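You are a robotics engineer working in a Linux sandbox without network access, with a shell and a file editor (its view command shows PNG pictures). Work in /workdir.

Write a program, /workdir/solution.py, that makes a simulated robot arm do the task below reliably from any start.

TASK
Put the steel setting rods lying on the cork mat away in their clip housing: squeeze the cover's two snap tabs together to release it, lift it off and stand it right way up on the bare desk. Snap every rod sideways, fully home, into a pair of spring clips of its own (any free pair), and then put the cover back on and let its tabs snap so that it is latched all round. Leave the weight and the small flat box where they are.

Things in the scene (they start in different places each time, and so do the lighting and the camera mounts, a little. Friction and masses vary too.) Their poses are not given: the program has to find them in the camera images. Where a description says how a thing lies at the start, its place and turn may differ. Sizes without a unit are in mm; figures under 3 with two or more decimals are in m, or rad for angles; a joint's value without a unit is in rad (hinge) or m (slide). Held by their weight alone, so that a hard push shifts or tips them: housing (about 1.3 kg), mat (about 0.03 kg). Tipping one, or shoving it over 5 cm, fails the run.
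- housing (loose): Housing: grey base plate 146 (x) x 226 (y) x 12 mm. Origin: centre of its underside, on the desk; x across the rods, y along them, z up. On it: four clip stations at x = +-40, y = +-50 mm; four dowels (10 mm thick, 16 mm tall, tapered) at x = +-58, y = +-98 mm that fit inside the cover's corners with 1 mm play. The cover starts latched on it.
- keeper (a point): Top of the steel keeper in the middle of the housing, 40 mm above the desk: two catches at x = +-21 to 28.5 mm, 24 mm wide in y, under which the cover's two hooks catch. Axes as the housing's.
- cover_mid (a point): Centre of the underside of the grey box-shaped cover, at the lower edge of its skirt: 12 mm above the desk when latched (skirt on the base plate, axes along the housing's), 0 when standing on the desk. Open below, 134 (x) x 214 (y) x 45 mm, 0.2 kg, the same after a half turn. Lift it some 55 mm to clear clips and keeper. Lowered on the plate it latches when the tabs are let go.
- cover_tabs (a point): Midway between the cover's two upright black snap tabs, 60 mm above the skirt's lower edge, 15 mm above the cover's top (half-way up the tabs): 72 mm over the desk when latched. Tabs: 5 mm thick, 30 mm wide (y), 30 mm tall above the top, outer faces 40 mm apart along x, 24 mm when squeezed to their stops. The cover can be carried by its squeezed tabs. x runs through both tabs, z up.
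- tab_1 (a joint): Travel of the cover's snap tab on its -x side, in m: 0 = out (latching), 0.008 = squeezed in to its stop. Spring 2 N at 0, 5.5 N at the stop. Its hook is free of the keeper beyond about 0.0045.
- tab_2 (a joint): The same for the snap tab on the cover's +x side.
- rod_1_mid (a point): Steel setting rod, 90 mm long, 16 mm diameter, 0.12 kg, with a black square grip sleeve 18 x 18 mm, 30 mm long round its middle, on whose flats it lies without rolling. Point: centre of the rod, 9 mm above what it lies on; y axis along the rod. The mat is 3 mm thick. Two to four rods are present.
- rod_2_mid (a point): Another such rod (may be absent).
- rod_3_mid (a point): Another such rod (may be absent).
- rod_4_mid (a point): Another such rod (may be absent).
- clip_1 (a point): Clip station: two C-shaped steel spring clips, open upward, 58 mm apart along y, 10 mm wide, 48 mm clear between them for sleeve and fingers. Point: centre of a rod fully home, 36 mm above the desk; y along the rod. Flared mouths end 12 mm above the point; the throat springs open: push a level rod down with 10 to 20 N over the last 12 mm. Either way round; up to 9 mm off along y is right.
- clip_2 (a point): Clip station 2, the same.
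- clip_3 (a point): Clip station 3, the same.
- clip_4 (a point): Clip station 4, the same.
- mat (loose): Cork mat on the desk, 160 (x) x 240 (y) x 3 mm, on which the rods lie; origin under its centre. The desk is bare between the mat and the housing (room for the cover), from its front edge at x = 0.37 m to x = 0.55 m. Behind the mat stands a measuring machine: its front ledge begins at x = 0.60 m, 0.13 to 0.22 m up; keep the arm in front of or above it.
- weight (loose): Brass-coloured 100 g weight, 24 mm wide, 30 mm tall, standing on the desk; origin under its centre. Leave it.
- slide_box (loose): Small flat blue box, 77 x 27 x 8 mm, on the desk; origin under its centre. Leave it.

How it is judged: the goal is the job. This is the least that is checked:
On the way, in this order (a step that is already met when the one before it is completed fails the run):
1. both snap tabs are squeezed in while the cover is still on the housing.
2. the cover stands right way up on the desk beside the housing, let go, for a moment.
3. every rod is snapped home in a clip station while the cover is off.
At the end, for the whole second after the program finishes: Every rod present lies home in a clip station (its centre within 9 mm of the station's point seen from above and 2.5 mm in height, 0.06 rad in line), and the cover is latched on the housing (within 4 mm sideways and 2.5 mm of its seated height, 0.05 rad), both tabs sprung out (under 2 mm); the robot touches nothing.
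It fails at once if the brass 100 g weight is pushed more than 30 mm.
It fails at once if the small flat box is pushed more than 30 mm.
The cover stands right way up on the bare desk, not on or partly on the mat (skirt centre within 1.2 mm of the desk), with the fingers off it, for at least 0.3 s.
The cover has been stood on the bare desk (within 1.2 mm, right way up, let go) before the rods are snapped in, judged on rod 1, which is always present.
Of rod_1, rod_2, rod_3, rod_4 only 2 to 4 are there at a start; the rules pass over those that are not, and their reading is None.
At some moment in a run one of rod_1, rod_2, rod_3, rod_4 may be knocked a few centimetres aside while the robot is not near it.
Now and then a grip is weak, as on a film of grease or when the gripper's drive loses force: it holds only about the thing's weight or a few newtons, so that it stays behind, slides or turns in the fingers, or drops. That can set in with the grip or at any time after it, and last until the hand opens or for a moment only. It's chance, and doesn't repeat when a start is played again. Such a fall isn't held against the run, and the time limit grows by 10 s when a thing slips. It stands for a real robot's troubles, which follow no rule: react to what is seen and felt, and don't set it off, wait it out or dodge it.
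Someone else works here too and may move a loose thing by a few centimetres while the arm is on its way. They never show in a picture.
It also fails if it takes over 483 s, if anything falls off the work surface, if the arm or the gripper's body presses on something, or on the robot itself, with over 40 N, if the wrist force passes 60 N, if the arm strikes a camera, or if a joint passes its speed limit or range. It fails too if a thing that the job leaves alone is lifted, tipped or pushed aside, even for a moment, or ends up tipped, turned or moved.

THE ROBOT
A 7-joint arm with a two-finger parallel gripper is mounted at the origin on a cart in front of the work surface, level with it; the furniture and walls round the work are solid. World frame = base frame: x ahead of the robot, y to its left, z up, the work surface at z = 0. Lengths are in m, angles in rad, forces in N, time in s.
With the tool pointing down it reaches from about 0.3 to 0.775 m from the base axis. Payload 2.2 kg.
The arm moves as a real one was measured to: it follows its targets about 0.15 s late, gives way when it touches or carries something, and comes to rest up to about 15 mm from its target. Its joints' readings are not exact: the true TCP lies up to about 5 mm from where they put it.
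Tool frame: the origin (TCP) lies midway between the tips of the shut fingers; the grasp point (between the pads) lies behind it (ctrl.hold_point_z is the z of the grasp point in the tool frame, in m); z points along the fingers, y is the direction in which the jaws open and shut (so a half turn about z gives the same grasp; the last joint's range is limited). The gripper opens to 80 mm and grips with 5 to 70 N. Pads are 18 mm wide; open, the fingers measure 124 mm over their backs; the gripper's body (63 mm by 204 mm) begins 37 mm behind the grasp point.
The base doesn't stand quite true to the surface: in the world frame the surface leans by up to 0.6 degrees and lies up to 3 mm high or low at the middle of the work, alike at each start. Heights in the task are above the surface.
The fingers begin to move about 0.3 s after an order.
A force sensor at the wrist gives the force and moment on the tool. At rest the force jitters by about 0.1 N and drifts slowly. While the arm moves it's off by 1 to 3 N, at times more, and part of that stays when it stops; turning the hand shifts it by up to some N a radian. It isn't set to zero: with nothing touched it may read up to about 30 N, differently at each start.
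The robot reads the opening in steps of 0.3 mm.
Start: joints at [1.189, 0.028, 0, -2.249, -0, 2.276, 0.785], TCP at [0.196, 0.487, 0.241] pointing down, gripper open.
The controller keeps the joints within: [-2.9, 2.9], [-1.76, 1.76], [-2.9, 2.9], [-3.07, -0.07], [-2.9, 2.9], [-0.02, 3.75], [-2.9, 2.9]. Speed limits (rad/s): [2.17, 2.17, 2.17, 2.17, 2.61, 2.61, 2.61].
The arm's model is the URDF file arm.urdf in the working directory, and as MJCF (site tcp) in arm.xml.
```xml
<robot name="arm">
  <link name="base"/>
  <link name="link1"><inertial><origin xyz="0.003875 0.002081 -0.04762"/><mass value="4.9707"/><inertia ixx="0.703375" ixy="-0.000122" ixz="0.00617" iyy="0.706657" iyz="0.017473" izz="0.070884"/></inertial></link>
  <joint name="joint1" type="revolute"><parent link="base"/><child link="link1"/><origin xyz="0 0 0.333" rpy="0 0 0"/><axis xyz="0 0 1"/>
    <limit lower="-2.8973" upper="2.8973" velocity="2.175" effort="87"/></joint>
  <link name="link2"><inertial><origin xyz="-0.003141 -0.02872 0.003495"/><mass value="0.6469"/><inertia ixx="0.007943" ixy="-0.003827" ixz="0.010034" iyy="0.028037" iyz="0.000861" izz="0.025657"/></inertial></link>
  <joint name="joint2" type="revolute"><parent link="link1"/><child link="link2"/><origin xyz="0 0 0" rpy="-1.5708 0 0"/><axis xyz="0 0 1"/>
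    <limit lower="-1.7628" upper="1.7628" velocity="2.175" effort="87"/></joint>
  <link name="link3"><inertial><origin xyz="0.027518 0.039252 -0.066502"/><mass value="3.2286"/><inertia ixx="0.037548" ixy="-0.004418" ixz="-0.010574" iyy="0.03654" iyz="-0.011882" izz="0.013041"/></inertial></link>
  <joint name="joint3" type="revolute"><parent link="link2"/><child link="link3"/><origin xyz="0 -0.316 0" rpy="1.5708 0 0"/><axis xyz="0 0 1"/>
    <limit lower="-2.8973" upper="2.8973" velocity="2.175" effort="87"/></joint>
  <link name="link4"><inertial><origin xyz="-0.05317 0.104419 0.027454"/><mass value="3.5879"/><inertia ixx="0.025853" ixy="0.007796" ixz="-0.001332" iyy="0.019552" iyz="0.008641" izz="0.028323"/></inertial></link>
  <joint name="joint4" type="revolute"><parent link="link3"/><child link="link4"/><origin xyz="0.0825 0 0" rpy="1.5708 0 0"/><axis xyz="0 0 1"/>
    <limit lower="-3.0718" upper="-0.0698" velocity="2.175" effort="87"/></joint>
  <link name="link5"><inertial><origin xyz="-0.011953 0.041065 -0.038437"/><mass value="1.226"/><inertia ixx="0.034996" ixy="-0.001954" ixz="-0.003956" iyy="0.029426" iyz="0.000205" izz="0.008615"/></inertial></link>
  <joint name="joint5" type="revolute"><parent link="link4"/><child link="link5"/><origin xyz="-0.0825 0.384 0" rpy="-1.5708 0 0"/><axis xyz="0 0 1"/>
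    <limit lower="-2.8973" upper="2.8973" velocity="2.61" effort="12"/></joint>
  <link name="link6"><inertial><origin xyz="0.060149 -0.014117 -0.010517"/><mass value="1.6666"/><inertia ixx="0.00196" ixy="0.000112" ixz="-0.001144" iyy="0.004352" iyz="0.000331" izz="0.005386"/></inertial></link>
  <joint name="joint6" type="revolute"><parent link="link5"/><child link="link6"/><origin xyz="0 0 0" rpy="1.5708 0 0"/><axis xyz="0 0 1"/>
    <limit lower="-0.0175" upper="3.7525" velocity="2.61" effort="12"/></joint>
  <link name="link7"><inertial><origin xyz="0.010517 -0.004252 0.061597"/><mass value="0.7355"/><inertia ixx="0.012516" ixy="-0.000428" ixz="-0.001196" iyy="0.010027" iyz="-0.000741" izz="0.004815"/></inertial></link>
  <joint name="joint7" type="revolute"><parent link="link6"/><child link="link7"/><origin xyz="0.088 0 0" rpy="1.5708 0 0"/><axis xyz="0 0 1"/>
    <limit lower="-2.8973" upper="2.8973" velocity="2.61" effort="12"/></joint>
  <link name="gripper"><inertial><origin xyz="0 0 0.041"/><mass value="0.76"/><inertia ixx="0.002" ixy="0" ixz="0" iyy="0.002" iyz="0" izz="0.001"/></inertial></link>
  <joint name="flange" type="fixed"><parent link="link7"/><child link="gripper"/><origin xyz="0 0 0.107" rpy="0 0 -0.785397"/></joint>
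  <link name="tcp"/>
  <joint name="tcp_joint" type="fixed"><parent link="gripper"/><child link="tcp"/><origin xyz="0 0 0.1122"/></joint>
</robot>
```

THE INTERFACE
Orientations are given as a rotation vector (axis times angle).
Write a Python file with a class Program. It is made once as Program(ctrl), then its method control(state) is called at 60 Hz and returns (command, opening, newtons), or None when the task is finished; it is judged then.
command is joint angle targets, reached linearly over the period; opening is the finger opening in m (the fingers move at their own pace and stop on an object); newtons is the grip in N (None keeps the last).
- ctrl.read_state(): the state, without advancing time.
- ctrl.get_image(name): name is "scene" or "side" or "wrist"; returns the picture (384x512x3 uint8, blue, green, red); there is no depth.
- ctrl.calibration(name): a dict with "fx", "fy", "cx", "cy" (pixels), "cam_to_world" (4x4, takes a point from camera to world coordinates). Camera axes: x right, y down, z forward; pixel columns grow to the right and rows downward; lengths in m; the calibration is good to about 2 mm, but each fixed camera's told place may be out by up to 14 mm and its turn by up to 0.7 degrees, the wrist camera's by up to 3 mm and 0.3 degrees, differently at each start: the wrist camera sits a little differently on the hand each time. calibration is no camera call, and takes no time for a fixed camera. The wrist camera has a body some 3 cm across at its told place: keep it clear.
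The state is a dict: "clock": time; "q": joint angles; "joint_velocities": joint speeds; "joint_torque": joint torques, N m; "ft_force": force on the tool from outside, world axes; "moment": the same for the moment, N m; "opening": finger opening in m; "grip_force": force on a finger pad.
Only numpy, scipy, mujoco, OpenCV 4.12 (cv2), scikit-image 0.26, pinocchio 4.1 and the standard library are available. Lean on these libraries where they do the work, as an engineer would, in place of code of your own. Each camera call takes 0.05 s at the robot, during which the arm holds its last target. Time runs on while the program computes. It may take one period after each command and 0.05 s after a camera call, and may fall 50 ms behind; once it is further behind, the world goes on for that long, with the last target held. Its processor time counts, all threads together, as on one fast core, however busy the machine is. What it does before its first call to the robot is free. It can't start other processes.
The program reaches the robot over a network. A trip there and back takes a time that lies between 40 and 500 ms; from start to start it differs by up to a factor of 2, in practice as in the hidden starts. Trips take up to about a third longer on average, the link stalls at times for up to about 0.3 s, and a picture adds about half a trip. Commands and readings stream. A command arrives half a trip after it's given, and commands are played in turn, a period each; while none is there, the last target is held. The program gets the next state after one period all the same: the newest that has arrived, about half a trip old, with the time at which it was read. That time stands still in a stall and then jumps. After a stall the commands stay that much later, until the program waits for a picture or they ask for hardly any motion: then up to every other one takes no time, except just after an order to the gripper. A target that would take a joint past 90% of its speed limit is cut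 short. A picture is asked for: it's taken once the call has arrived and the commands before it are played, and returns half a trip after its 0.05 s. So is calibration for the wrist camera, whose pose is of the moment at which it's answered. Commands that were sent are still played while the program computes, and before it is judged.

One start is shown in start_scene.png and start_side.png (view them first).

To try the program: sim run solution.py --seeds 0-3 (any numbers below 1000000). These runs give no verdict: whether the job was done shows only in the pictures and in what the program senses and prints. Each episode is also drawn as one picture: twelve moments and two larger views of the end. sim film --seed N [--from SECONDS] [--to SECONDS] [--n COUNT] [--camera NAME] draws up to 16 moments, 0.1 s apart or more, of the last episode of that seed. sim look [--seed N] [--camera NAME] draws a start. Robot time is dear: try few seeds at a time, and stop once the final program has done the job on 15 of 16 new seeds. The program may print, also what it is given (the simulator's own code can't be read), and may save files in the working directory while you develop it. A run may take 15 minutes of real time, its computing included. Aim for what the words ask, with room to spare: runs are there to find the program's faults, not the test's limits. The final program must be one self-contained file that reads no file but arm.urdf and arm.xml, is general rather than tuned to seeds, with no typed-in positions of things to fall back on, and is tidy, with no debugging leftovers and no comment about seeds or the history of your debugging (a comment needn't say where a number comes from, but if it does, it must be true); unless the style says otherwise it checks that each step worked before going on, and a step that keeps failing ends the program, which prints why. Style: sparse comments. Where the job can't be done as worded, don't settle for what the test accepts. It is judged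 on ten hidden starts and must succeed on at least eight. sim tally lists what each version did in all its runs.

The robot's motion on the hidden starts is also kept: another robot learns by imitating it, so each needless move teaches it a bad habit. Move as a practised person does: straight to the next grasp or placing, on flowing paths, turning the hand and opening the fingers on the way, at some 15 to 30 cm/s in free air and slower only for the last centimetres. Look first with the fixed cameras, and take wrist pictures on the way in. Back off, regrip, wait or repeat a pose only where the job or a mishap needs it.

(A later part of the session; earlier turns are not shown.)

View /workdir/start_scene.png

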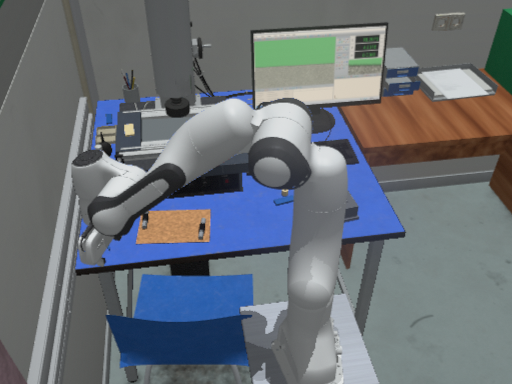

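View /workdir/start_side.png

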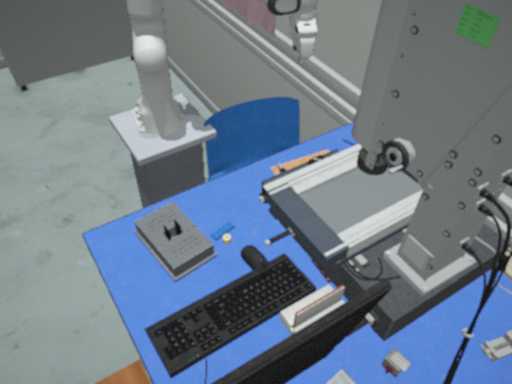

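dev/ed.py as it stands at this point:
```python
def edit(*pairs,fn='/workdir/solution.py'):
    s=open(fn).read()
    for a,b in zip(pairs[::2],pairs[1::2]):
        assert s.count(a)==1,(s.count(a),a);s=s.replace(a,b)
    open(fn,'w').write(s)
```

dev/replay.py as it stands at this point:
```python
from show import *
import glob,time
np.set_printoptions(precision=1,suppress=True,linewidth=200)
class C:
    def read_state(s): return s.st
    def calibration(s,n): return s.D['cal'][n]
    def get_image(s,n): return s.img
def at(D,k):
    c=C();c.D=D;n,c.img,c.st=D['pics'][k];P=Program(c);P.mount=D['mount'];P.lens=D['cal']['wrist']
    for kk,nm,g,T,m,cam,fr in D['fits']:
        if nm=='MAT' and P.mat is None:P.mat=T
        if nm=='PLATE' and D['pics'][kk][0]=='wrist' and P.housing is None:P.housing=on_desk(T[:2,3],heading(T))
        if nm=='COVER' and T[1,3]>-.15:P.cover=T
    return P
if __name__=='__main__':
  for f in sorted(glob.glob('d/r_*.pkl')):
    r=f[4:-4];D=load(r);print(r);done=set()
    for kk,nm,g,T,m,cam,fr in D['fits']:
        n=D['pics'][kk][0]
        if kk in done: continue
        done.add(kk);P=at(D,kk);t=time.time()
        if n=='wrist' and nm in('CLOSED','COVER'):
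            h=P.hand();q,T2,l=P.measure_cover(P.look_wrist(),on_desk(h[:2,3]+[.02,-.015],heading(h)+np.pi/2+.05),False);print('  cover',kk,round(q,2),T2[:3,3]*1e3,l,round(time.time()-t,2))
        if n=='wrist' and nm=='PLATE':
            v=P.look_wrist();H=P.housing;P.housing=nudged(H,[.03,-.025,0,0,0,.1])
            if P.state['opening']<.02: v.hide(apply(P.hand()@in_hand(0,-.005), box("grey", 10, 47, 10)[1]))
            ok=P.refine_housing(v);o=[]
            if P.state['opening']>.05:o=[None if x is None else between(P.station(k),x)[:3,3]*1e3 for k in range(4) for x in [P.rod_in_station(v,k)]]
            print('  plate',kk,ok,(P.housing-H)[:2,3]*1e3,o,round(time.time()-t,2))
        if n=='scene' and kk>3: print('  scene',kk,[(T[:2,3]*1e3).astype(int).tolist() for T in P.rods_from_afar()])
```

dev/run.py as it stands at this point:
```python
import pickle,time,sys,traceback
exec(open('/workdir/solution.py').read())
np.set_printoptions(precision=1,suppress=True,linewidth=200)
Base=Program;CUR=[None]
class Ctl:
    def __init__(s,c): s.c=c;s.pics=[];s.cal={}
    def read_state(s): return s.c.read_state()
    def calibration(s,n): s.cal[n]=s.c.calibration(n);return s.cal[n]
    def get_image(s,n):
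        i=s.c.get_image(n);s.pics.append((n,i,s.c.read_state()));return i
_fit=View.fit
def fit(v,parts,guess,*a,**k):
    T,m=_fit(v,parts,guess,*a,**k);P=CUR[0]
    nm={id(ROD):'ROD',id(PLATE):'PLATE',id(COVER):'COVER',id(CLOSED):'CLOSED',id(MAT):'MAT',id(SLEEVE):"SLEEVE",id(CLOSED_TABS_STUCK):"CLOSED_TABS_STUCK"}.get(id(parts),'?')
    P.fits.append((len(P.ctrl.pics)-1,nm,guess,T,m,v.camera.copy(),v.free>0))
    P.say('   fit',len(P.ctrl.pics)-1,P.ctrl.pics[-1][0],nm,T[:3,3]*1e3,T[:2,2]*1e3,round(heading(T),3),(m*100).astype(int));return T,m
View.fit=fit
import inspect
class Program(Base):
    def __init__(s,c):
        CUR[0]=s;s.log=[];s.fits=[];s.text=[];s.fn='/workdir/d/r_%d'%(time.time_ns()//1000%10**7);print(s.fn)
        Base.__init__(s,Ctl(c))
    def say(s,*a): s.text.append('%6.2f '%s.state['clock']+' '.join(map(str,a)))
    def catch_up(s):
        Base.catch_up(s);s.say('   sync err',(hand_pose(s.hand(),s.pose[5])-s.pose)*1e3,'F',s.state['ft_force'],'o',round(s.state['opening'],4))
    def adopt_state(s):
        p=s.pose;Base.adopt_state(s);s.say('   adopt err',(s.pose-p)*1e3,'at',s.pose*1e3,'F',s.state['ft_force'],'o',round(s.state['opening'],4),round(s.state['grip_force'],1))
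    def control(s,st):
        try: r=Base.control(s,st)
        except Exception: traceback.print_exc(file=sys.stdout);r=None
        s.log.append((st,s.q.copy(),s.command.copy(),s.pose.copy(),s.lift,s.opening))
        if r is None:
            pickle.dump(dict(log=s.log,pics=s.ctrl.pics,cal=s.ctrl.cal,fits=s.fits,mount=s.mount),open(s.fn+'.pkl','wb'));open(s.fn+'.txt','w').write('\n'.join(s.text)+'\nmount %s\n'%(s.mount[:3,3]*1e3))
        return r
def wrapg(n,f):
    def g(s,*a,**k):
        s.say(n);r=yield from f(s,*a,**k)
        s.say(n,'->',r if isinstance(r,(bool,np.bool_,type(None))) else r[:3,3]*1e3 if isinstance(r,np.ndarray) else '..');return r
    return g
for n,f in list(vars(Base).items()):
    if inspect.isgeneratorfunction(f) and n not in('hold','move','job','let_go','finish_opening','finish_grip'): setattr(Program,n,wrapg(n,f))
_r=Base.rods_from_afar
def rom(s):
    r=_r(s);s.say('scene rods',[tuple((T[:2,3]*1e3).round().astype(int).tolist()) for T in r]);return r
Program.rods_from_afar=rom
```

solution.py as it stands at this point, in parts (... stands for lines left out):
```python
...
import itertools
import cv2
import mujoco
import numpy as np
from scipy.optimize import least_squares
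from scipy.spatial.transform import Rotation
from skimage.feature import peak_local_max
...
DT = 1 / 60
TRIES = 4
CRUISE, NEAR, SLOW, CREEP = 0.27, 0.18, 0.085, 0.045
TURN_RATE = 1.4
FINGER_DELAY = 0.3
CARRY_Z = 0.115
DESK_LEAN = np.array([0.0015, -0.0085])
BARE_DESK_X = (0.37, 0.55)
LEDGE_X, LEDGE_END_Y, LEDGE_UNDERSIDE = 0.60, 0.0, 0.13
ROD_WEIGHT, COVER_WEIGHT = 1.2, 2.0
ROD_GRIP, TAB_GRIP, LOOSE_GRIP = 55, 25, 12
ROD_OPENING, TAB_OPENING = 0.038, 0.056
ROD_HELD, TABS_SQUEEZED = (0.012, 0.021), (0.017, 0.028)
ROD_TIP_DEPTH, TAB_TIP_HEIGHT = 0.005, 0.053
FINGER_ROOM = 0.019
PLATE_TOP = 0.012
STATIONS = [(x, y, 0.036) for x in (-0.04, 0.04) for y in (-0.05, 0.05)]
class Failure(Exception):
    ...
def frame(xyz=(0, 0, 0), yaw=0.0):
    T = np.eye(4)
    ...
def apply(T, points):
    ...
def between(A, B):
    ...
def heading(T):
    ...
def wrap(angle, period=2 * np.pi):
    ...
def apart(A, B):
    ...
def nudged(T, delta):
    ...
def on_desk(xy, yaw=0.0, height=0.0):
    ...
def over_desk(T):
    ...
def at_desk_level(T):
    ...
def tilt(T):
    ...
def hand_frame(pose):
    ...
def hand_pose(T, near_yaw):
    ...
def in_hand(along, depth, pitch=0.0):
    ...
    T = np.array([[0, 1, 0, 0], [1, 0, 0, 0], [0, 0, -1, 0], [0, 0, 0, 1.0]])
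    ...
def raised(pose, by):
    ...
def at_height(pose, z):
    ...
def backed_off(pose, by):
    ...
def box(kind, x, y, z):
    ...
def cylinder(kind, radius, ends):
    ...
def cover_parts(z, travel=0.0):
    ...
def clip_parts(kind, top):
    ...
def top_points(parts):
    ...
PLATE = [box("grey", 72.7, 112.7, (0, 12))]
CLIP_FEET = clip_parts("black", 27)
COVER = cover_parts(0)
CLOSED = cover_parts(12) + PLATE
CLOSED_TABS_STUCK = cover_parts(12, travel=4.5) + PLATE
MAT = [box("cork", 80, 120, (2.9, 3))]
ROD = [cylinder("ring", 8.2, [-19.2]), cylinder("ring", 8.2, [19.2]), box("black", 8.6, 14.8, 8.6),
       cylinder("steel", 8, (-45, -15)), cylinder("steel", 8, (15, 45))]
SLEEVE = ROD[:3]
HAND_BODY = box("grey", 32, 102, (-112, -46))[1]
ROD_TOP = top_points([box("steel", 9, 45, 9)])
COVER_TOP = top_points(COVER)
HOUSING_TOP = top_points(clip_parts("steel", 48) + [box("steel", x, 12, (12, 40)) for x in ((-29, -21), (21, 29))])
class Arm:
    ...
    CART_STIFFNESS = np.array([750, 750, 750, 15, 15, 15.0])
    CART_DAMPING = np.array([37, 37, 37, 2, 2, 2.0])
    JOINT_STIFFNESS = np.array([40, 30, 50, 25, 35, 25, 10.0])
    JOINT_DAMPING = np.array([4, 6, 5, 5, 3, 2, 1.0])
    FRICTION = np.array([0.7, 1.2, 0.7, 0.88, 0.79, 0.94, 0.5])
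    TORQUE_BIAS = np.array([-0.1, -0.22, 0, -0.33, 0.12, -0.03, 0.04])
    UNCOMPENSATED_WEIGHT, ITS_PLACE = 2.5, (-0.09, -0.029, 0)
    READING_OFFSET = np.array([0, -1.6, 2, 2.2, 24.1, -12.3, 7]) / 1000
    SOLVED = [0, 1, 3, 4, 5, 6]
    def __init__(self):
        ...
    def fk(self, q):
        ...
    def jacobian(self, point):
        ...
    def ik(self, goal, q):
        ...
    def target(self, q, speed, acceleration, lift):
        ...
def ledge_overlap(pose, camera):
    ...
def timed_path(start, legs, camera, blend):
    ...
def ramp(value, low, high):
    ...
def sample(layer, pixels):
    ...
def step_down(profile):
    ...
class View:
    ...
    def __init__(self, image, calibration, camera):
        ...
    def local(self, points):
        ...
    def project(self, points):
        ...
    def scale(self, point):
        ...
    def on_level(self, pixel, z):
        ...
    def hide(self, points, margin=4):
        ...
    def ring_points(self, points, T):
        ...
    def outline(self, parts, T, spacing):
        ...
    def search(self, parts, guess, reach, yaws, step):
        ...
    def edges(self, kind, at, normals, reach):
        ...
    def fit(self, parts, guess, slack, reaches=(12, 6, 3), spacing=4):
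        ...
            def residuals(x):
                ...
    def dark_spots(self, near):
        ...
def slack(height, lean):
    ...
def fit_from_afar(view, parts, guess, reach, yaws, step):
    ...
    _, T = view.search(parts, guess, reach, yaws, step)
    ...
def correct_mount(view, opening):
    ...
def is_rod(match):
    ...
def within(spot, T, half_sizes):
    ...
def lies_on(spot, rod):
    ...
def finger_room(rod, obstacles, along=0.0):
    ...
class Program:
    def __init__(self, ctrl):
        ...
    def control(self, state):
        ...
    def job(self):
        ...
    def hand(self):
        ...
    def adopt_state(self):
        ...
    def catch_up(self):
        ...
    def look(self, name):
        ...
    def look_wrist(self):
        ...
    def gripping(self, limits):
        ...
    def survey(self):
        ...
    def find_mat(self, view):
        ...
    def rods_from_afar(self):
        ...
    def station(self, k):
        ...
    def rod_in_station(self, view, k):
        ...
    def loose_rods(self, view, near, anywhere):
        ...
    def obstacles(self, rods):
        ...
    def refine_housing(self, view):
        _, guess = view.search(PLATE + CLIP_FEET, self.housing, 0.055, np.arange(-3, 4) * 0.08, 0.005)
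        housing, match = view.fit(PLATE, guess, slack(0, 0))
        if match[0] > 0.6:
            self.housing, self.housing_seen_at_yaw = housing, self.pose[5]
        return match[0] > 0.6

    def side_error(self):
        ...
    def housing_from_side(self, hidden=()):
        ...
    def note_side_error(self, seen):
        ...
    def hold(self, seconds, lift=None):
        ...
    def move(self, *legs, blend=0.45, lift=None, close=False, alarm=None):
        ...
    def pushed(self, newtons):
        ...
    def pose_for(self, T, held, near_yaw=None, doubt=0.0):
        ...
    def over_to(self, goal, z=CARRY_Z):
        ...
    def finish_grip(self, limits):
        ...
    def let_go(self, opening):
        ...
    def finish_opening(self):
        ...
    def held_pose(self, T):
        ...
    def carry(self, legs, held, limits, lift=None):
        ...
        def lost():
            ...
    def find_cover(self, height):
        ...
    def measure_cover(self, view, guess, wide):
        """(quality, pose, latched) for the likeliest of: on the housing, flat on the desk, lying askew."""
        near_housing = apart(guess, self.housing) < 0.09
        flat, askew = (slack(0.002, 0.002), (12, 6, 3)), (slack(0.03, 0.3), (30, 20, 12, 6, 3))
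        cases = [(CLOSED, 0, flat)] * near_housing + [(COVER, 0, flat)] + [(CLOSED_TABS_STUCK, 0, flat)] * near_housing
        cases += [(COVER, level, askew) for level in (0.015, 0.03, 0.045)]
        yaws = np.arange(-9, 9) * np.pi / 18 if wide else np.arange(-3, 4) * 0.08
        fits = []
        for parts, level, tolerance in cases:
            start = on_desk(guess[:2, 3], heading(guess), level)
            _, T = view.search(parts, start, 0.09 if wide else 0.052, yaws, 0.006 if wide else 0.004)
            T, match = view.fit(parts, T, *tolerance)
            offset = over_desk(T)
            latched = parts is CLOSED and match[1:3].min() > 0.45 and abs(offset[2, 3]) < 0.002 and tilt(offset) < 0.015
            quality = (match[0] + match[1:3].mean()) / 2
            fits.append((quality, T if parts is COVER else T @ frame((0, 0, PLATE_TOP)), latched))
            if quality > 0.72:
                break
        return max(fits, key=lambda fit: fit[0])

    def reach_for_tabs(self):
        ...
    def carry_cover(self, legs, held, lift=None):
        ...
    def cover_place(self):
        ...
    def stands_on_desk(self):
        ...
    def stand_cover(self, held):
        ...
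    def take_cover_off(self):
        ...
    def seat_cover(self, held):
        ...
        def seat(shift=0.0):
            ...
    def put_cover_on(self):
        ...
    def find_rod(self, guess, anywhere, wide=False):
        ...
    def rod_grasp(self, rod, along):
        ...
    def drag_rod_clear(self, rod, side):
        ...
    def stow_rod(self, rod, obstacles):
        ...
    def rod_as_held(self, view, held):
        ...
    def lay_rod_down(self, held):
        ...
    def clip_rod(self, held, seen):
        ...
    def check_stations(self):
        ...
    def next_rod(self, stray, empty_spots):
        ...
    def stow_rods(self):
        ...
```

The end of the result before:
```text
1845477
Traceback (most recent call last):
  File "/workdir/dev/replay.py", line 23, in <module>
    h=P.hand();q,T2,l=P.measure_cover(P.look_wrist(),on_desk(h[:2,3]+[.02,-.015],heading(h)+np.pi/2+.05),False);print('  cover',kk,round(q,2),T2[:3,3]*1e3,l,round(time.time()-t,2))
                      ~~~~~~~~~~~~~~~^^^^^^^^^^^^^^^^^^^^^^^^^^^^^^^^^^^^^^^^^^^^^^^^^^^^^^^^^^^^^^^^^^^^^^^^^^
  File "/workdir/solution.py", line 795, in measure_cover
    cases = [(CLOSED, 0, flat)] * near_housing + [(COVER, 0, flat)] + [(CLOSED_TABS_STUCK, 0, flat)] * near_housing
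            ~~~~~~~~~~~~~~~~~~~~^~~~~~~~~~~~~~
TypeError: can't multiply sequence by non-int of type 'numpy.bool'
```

```bash
cd /workdir/dev; python3 - <<'E'
from ed import edit
edit('''        near_housing = apart(guess, self.housing) < 0.09
''','','''        cases = [(CLOSED, 0, flat)] * near_housing + [(COVER, 0, flat)] + [(CLOSED_TABS_STUCK, 0, flat)] * near_housing
''','''        on_housing = [CLOSED, CLOSED_TABS_STUCK] if apart(guess, self.housing) < 0.09 else []
        cases = [(parts, 0, flat) for parts in on_housing + [COVER]]
''')
E
cd ..; wc -l solution.py; grep -c "" solution.py; grep -E "^\s*def " solution.py | awk '{print $2}' | cut -d'(' -f1 | sort | uniq -d; python3 dev/replay.py
```

```text
1090 solution.py
1090
__init__
1845477
  cover 2 0.93 [ 552.6 -304.5   11.8] True 0.15
  scene 4 [[515, 252], [449, 191], [527, 378], [457, 317]]
  scene 8 [[515, 252], [527, 378], [457, 317]]
  scene 12 [[515, 252], [527, 378], [457, 317]]
  scene 16 [[515, 252], [527, 378]]
  scene 20 [[527, 378]]
  plate 24 True [-0.1 -0.5] [array([ 0.1,  0. , -0.1]), array([ 0.1,  0.8, -0.8]), array([ 0.7,  0.6, -1.5]), array([ 1.1,  7.8, -2.9])] 0.31
  plate 25 True [-0.5 -0.1] [] 0.09
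  plate 27 True [ 0.1 -0.6] [array([ 0.1,  0. , -0.1]), array([ 0.1,  0.9, -0.8]), array([ 0.8,  0.6, -1.5]), array([ 1. ,  1.4, -2. ])] 0.26
  cover 28 0.88 [456.7 -22.6  -0.5] False 0.14
  cover 31 0.92 [ 554.3 -305.5   11.8] True 0.16
1866549
  cover 2 0.95 [ 577.8 -236.9   12.4] True 0.16
  scene 4 [[509, 328], [575, 395], [505, 206]]
  scene 8 [[509, 328], [575, 395]]
  scene 12 [[509, 328], [575, 395]]
  scene 16 [[575, 395]]
  scene 20 [[575, 395]]
  scene 24 [[575, 395]]
  scene 28 [[575, 395]]
  scene 32 [[575, 395]]
  scene 36 [[575, 395]]
  scene 40 []
  plate 41 True [-0.3 -0. ] [array([-0.5, -1.2, -0.7]), None, array([ 0. ,  0.2, -0.3]), array([0.1, 0.2, 0.3])] 0.29
  cover 42 0.89 [457.   20.2  -0.3] False 0.12
  cover 45 0.95 [ 577.5 -237.1   12.4] True 0.14
4032253
  cover 2 0.92 [ 569.4 -289.    12.2] True 0.15
  scene 4 [[566, 390], [518, 316], [517, 198]]
  scene 8 [[566, 390], [518, 316]]
  scene 12 [[566, 390]]
  scene 16 []
  plate 17 True [-2.5 -0.6] [None, array([-0.3,  0.3, -0. ]), array([-0.1,  0.4, -0.2]), array([-0.1,  0.6,  1. ])] 0.16
  cover 18 0.68 [456.9 -20.8  -0.1] False 0.69
  cover 21 0.88 [ 569.  -289.9   12.3] True 0.16
6776623
  cover 2 0.92 [ 586.2 -249.7   12.3] True 0.14
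  scene 4 [[486, 327], [479, 205], [542, 393]]
  scene 8 [[486, 327], [542, 393]]
  scene 12 [[542, 393]]
  scene 16 []
  plate 17 True [ 0.5 -0.5] [None, array([-0.3,  1.5, -0.7]), array([ 0.5,  6.8, -1.8]), array([ 0.6,  1.1, -1.6])] 0.22
  plate 18 True [-10.6   1.3] [] 0.13
  scene 20 []
  plate 21 True [ 0.9 -0.6] [None, array([-0.3,  2. , -0.7]), array([ 0.2,  0.1, -0.2]), array([ 0.6,  1.5, -1.7])] 0.15
  cover 22 0.91 [457.6   6.9  -0.3] False 0.12
  cover 25 0.94 [ 589.1 -249.2   12.4] True 0.16
9674222
  cover 2 0.96 [ 546.  -303.5   12.2] True 0.15
  scene 4 [[535, 265], [526, 396], [455, 209], [470, 333]]
  scene 8 [[535, 265], [526, 396], [470, 333]]
  scene 12 [[535, 265], [526, 396]]
  scene 16 [[526, 396]]
  plate 20 True [ 0.  -0.5] [array([-0.3,  0.1, -0.3]), array([-0.3,  0.8, -0.8]), array([ 0.3,  0.1, -0.7]), array([ 0.7,  1.3, -1.5])] 0.3
  cover 21 0.89 [457.8 -15.9  -0.4] False 0.13
  plate 24 True [ 0.  -0.5] [array([-0.4,  6.8, -1.5]), array([-0.3,  0.7, -0.6]), array([ 0.4,  0. , -0.8]), array([ 0.9,  1.3, -1.6])] 0.3
  plate 25 True [ 0.1 -0.8] [] 0.12
  plate 27 True [32.3 -9. ] [] 0.12
  scene 29 []
  plate 35 True [-1.2 -1.8] [] 0.12
  plate 36 True [-1.6 -1.4] [] 0.12
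9686900
  cover 2 0.93 [ 585.9 -287.7   12.3] True 0.16
  scene 4 [[545, 250], [548, 384]]
  scene 8 [[548, 384]]
  scene 14 []
  plate 15 True [ 0.2 -0.4] [None, None, array([ 0.5,  0.3, -1.1]), array([ 0.6,  1.3, -1.7])] 0.25
  cover 16 0.85 [457.6 -19.2  -0.5] False 0.14
  cover 19 0.94 [ 587.3 -286.9   12.4] True 0.14
9703905
  cover 2 0.97 [ 532.7 -265.3   11.8] True 0.15
  scene 4 [[484, 215], [477, 347], [545, 409], [538, 278]]
  scene 8 [[477, 347], [545, 409], [538, 282]]
  scene 12 [[545, 409], [538, 282]]
  scene 16 [[511, 490]]
  plate 21 True [-1.6  0.4] [array([-0.6,  0.2, -1.1]), array([-0.5, -0.1, -0.5]), array([ 0.1,  0.8, -0.5]), array([-0.1, -0.1, -0.3])] 0.32
  cover 22 0.9 [457.7   1.7  -0.1] False 0.12
  cover 25 0.92 [ 533.6 -265.9   12. ] True 0.14
9820003
  cover 2 0.92 [ 551.5 -288.5   11.7] True 0.17
  scene 4 [[509, 261], [453, 325], [502, 384]]
  scene 8 [[509, 261], [502, 384]]
  scene 12 [[502, 384]]
  scene 16 []
  plate 17 True [-0.1 -0.6] [None, array([-0.1,  1.1, -0.8]), array([ 0.4,  0.2, -0.8]), array([ 0.6,  1. , -1.6])] 0.24
  cover 18 0.88 [457.3 -10.6  -0.7] False 0.16
  cover 21 0.94 [ 554.3 -288.9   11.7] True 0.16
```

```bash
cd /workdir/dev; python3 - <<'E'
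from ed import edit
edit('''        _, guess = view.search(PLATE + CLIP_FEET, self.housing, 0.055, np.arange(-3, 4) * 0.08, 0.005)
        housing, match = view.fit(PLATE, guess, slack(0, 0))
''','''        stay_score, _ = view.search(PLATE + CLIP_FEET, self.housing, 0, [0], 0.005)
        score, guess = view.search(PLATE + CLIP_FEET, self.housing, 0.055, np.arange(-3, 4) * 0.08, 0.005)
        housing, match = view.fit(PLATE, guess if score > 1.25 * stay_score else self.housing, slack(0, 0))
''')
edit("if n=='wrist' and nm=='PLATE':","if n=='wrist' and any(f[0]==kk and f[1]=='PLATE' for f in D['fits']):",fn='replay.py')
edit("        s.log.append(","""        if r is not None:
            for t0,dur,kind in s.active:
                if t0<=len(s.log)/60<t0+dur: r=(r[0],.05 if kind=='drop' else r[1],r[2] if kind=='drop' else 5) if r[1]==0 else r
        s.log.append(""",
"s.text=[];","s.text=[];s.active=[];s.count={};",
"        s.say(n);r=","""        s.count[n]=s.count.get(n,0)+1
        for nn,c,dl,dur,kind in globals().get('FAULTS',[]):
            if (nn,c)==(n,s.count[n]): s.active.append((len(s.log)/60+dl,dur,kind));s.say('FAULT',kind,'in',dl)
        s.say(n);r=""","'finish_grip')","'finish_grip','carry')",fn='run.py')
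E
cd ..; python3 dev/replay.py | grep plate | cut -c1-40 | awk '{printf "%s | ", $0} NR%4==0{print ""}'
mk(){ echo "FAULTS=$2
exec(open('/workdir/dev/run.py').read())" > dev/$1.py; }
mk fa "[('stand_cover',1,1.6,.4,'drop'),('clip_rod',1,1.3,.3,'drop'),('clip_rod',3,3.6,4,'weak'),('seat_cover',1,1.5,.4,'drop')]"
mk fb "[('stand_cover',1,.5,.4,'drop'),('clip_rod',1,2.6,.3,'drop'),('clip_rod',3,2.1,.3,'drop'),('seat_cover',1,.7,5,'weak')]"
sim run dev/fa.py --seeds 8 & sim run dev/fb.py --seeds 9; wait
```

```text
  plate 11 True [-0.4 -0.1] [] 0.13 |   plate 15 True [-8.8  2.4] [] 0.15 |   plate 19 True [-0.5 -0.4] [] 0.12 |   plate 23 True [-0.2 -0.4] [] 0.15 | 
  plate 24 True [-0.1 -0.5] [array([ 0.1 |   plate 25 True [-0.5 -0.1] [] 0.14 |   plate 26 True [-0.4 -0.1] [] 0.14 |   plate 27 True [ 0.1 -0.6] [array([ 0.1 | 
  plate 11 True [0.3 0.1] [] 0.13 |   plate 35 True [-0.1  0.3] [] 0.12 |   plate 39 True [-0.   0.1] [] 0.12 |   plate 41 True [-0.3 -0. ] [array([-0.5 | 
  plate 7 True [-0.4 -0.4] [] 0.12 |   plate 11 True [ 0.1 -0.4] [] 0.11 |   plate 15 True [-2.2 -0.8] [] 0.11 |   plate 17 True [-2.5 -0.6] [None, array | 
  plate 7 True [-0.3 -0.4] [] 0.12 |   plate 11 True [ 0.2 -0.5] [] 0.11 |   plate 15 True [-0.4 -0.5] [] 0.1 |   plate 17 True [ 0.5 -0.5] [None, array | 
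  plate 18 True [-10.6   1.3] [] 0.12 |   plate 19 True [17.1 -3.4] [] 0.12 |   plate 21 True [ 0.9 -0.6] [None, array |   plate 7 True [-0.4 -0.5] [] 0.12 | 
  plate 11 True [ 8.4 -2.5] [] 0.14 |   plate 15 True [-0.1 -0.8] [] 0.11 |   plate 19 True [36.3 -9.5] [] 0.12 |   plate 20 True [ 0.  -0.5] [array([-0.3 | 
  plate 24 True [ 0.  -0.5] [array([-0.4 |   plate 25 True [ 0.1 -0.8] [] 0.12 |   plate 26 True [11.8 -3.5] [] 0.12 |   plate 27 True [32.3 -9. ] [] 0.12 | 
  plate 32 True [ 39.9 -10.6] [] 0.14 |   plate 35 True [-1.2 -1.8] [] 0.14 |   plate 36 True [-1.6 -1.4] [] 0.13 |   plate 7 True [-0.3 -0.4] [] 0.12 | 
  plate 13 True [ 0.1 -0.1] [] 0.13 |   plate 15 True [ 0.2 -0.4] [None, None, |   plate 7 False [ 30. -25.] [] 0.13 |   plate 11 True [-1.3  0.4] [] 0.14 | 
  plate 15 True [-1.3  0.4] [] 0.12 |   plate 20 True [-1.5  0.1] [] 0.13 |   plate 21 True [-1.6  0.4] [array([-0.6 |   plate 7 True [-0.4 -0.1] [] 0.11 | 
  plate 11 True [32.3 -8.8] [] 0.13 |   plate 15 True [-0.6 -0.5] [] 0.11 |   plate 17 True [-0.1 -0.6] [None, array | seed 9: ran (70.91 s, 3.8 s of it while the program computed)
  peaks (forces smoothed over 0.04 s; joint_speed as a share of its limit): {'wrist_N': 12.35, 'joint_speed': 0.69}; upsets: ['rod_4 knocked at 43.2 s']
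  printed:
    /workdir/d/r_1539535
    Stopped: a rod is missing and cannot be found
seed 9 drawn, picture: /workdir/pics/film_19_9.png
1 run
seed 8: stopped at 91.92 s: the program stopped with an error, or used up its computing time (91.92 s, 5.88 s of it while the program computed)
  peaks (forces smoothed over 0.04 s; joint_speed as a share of its limit): {'wrist_N': 43.31, 'joint_speed': 0.56}; upsets: ['rod_3 knocked at 17.2 s']
  printed:
    Traceback (most recent call last):
      File "<string>", line 36, in control
    OSError: [Errno 27] File too large
    /workdir/d/r_1696666
    Stopped: a rod is missing and cannot be found
seed 8 drawn, picture: /workdir/pics/film_18_8.png
1 run
```

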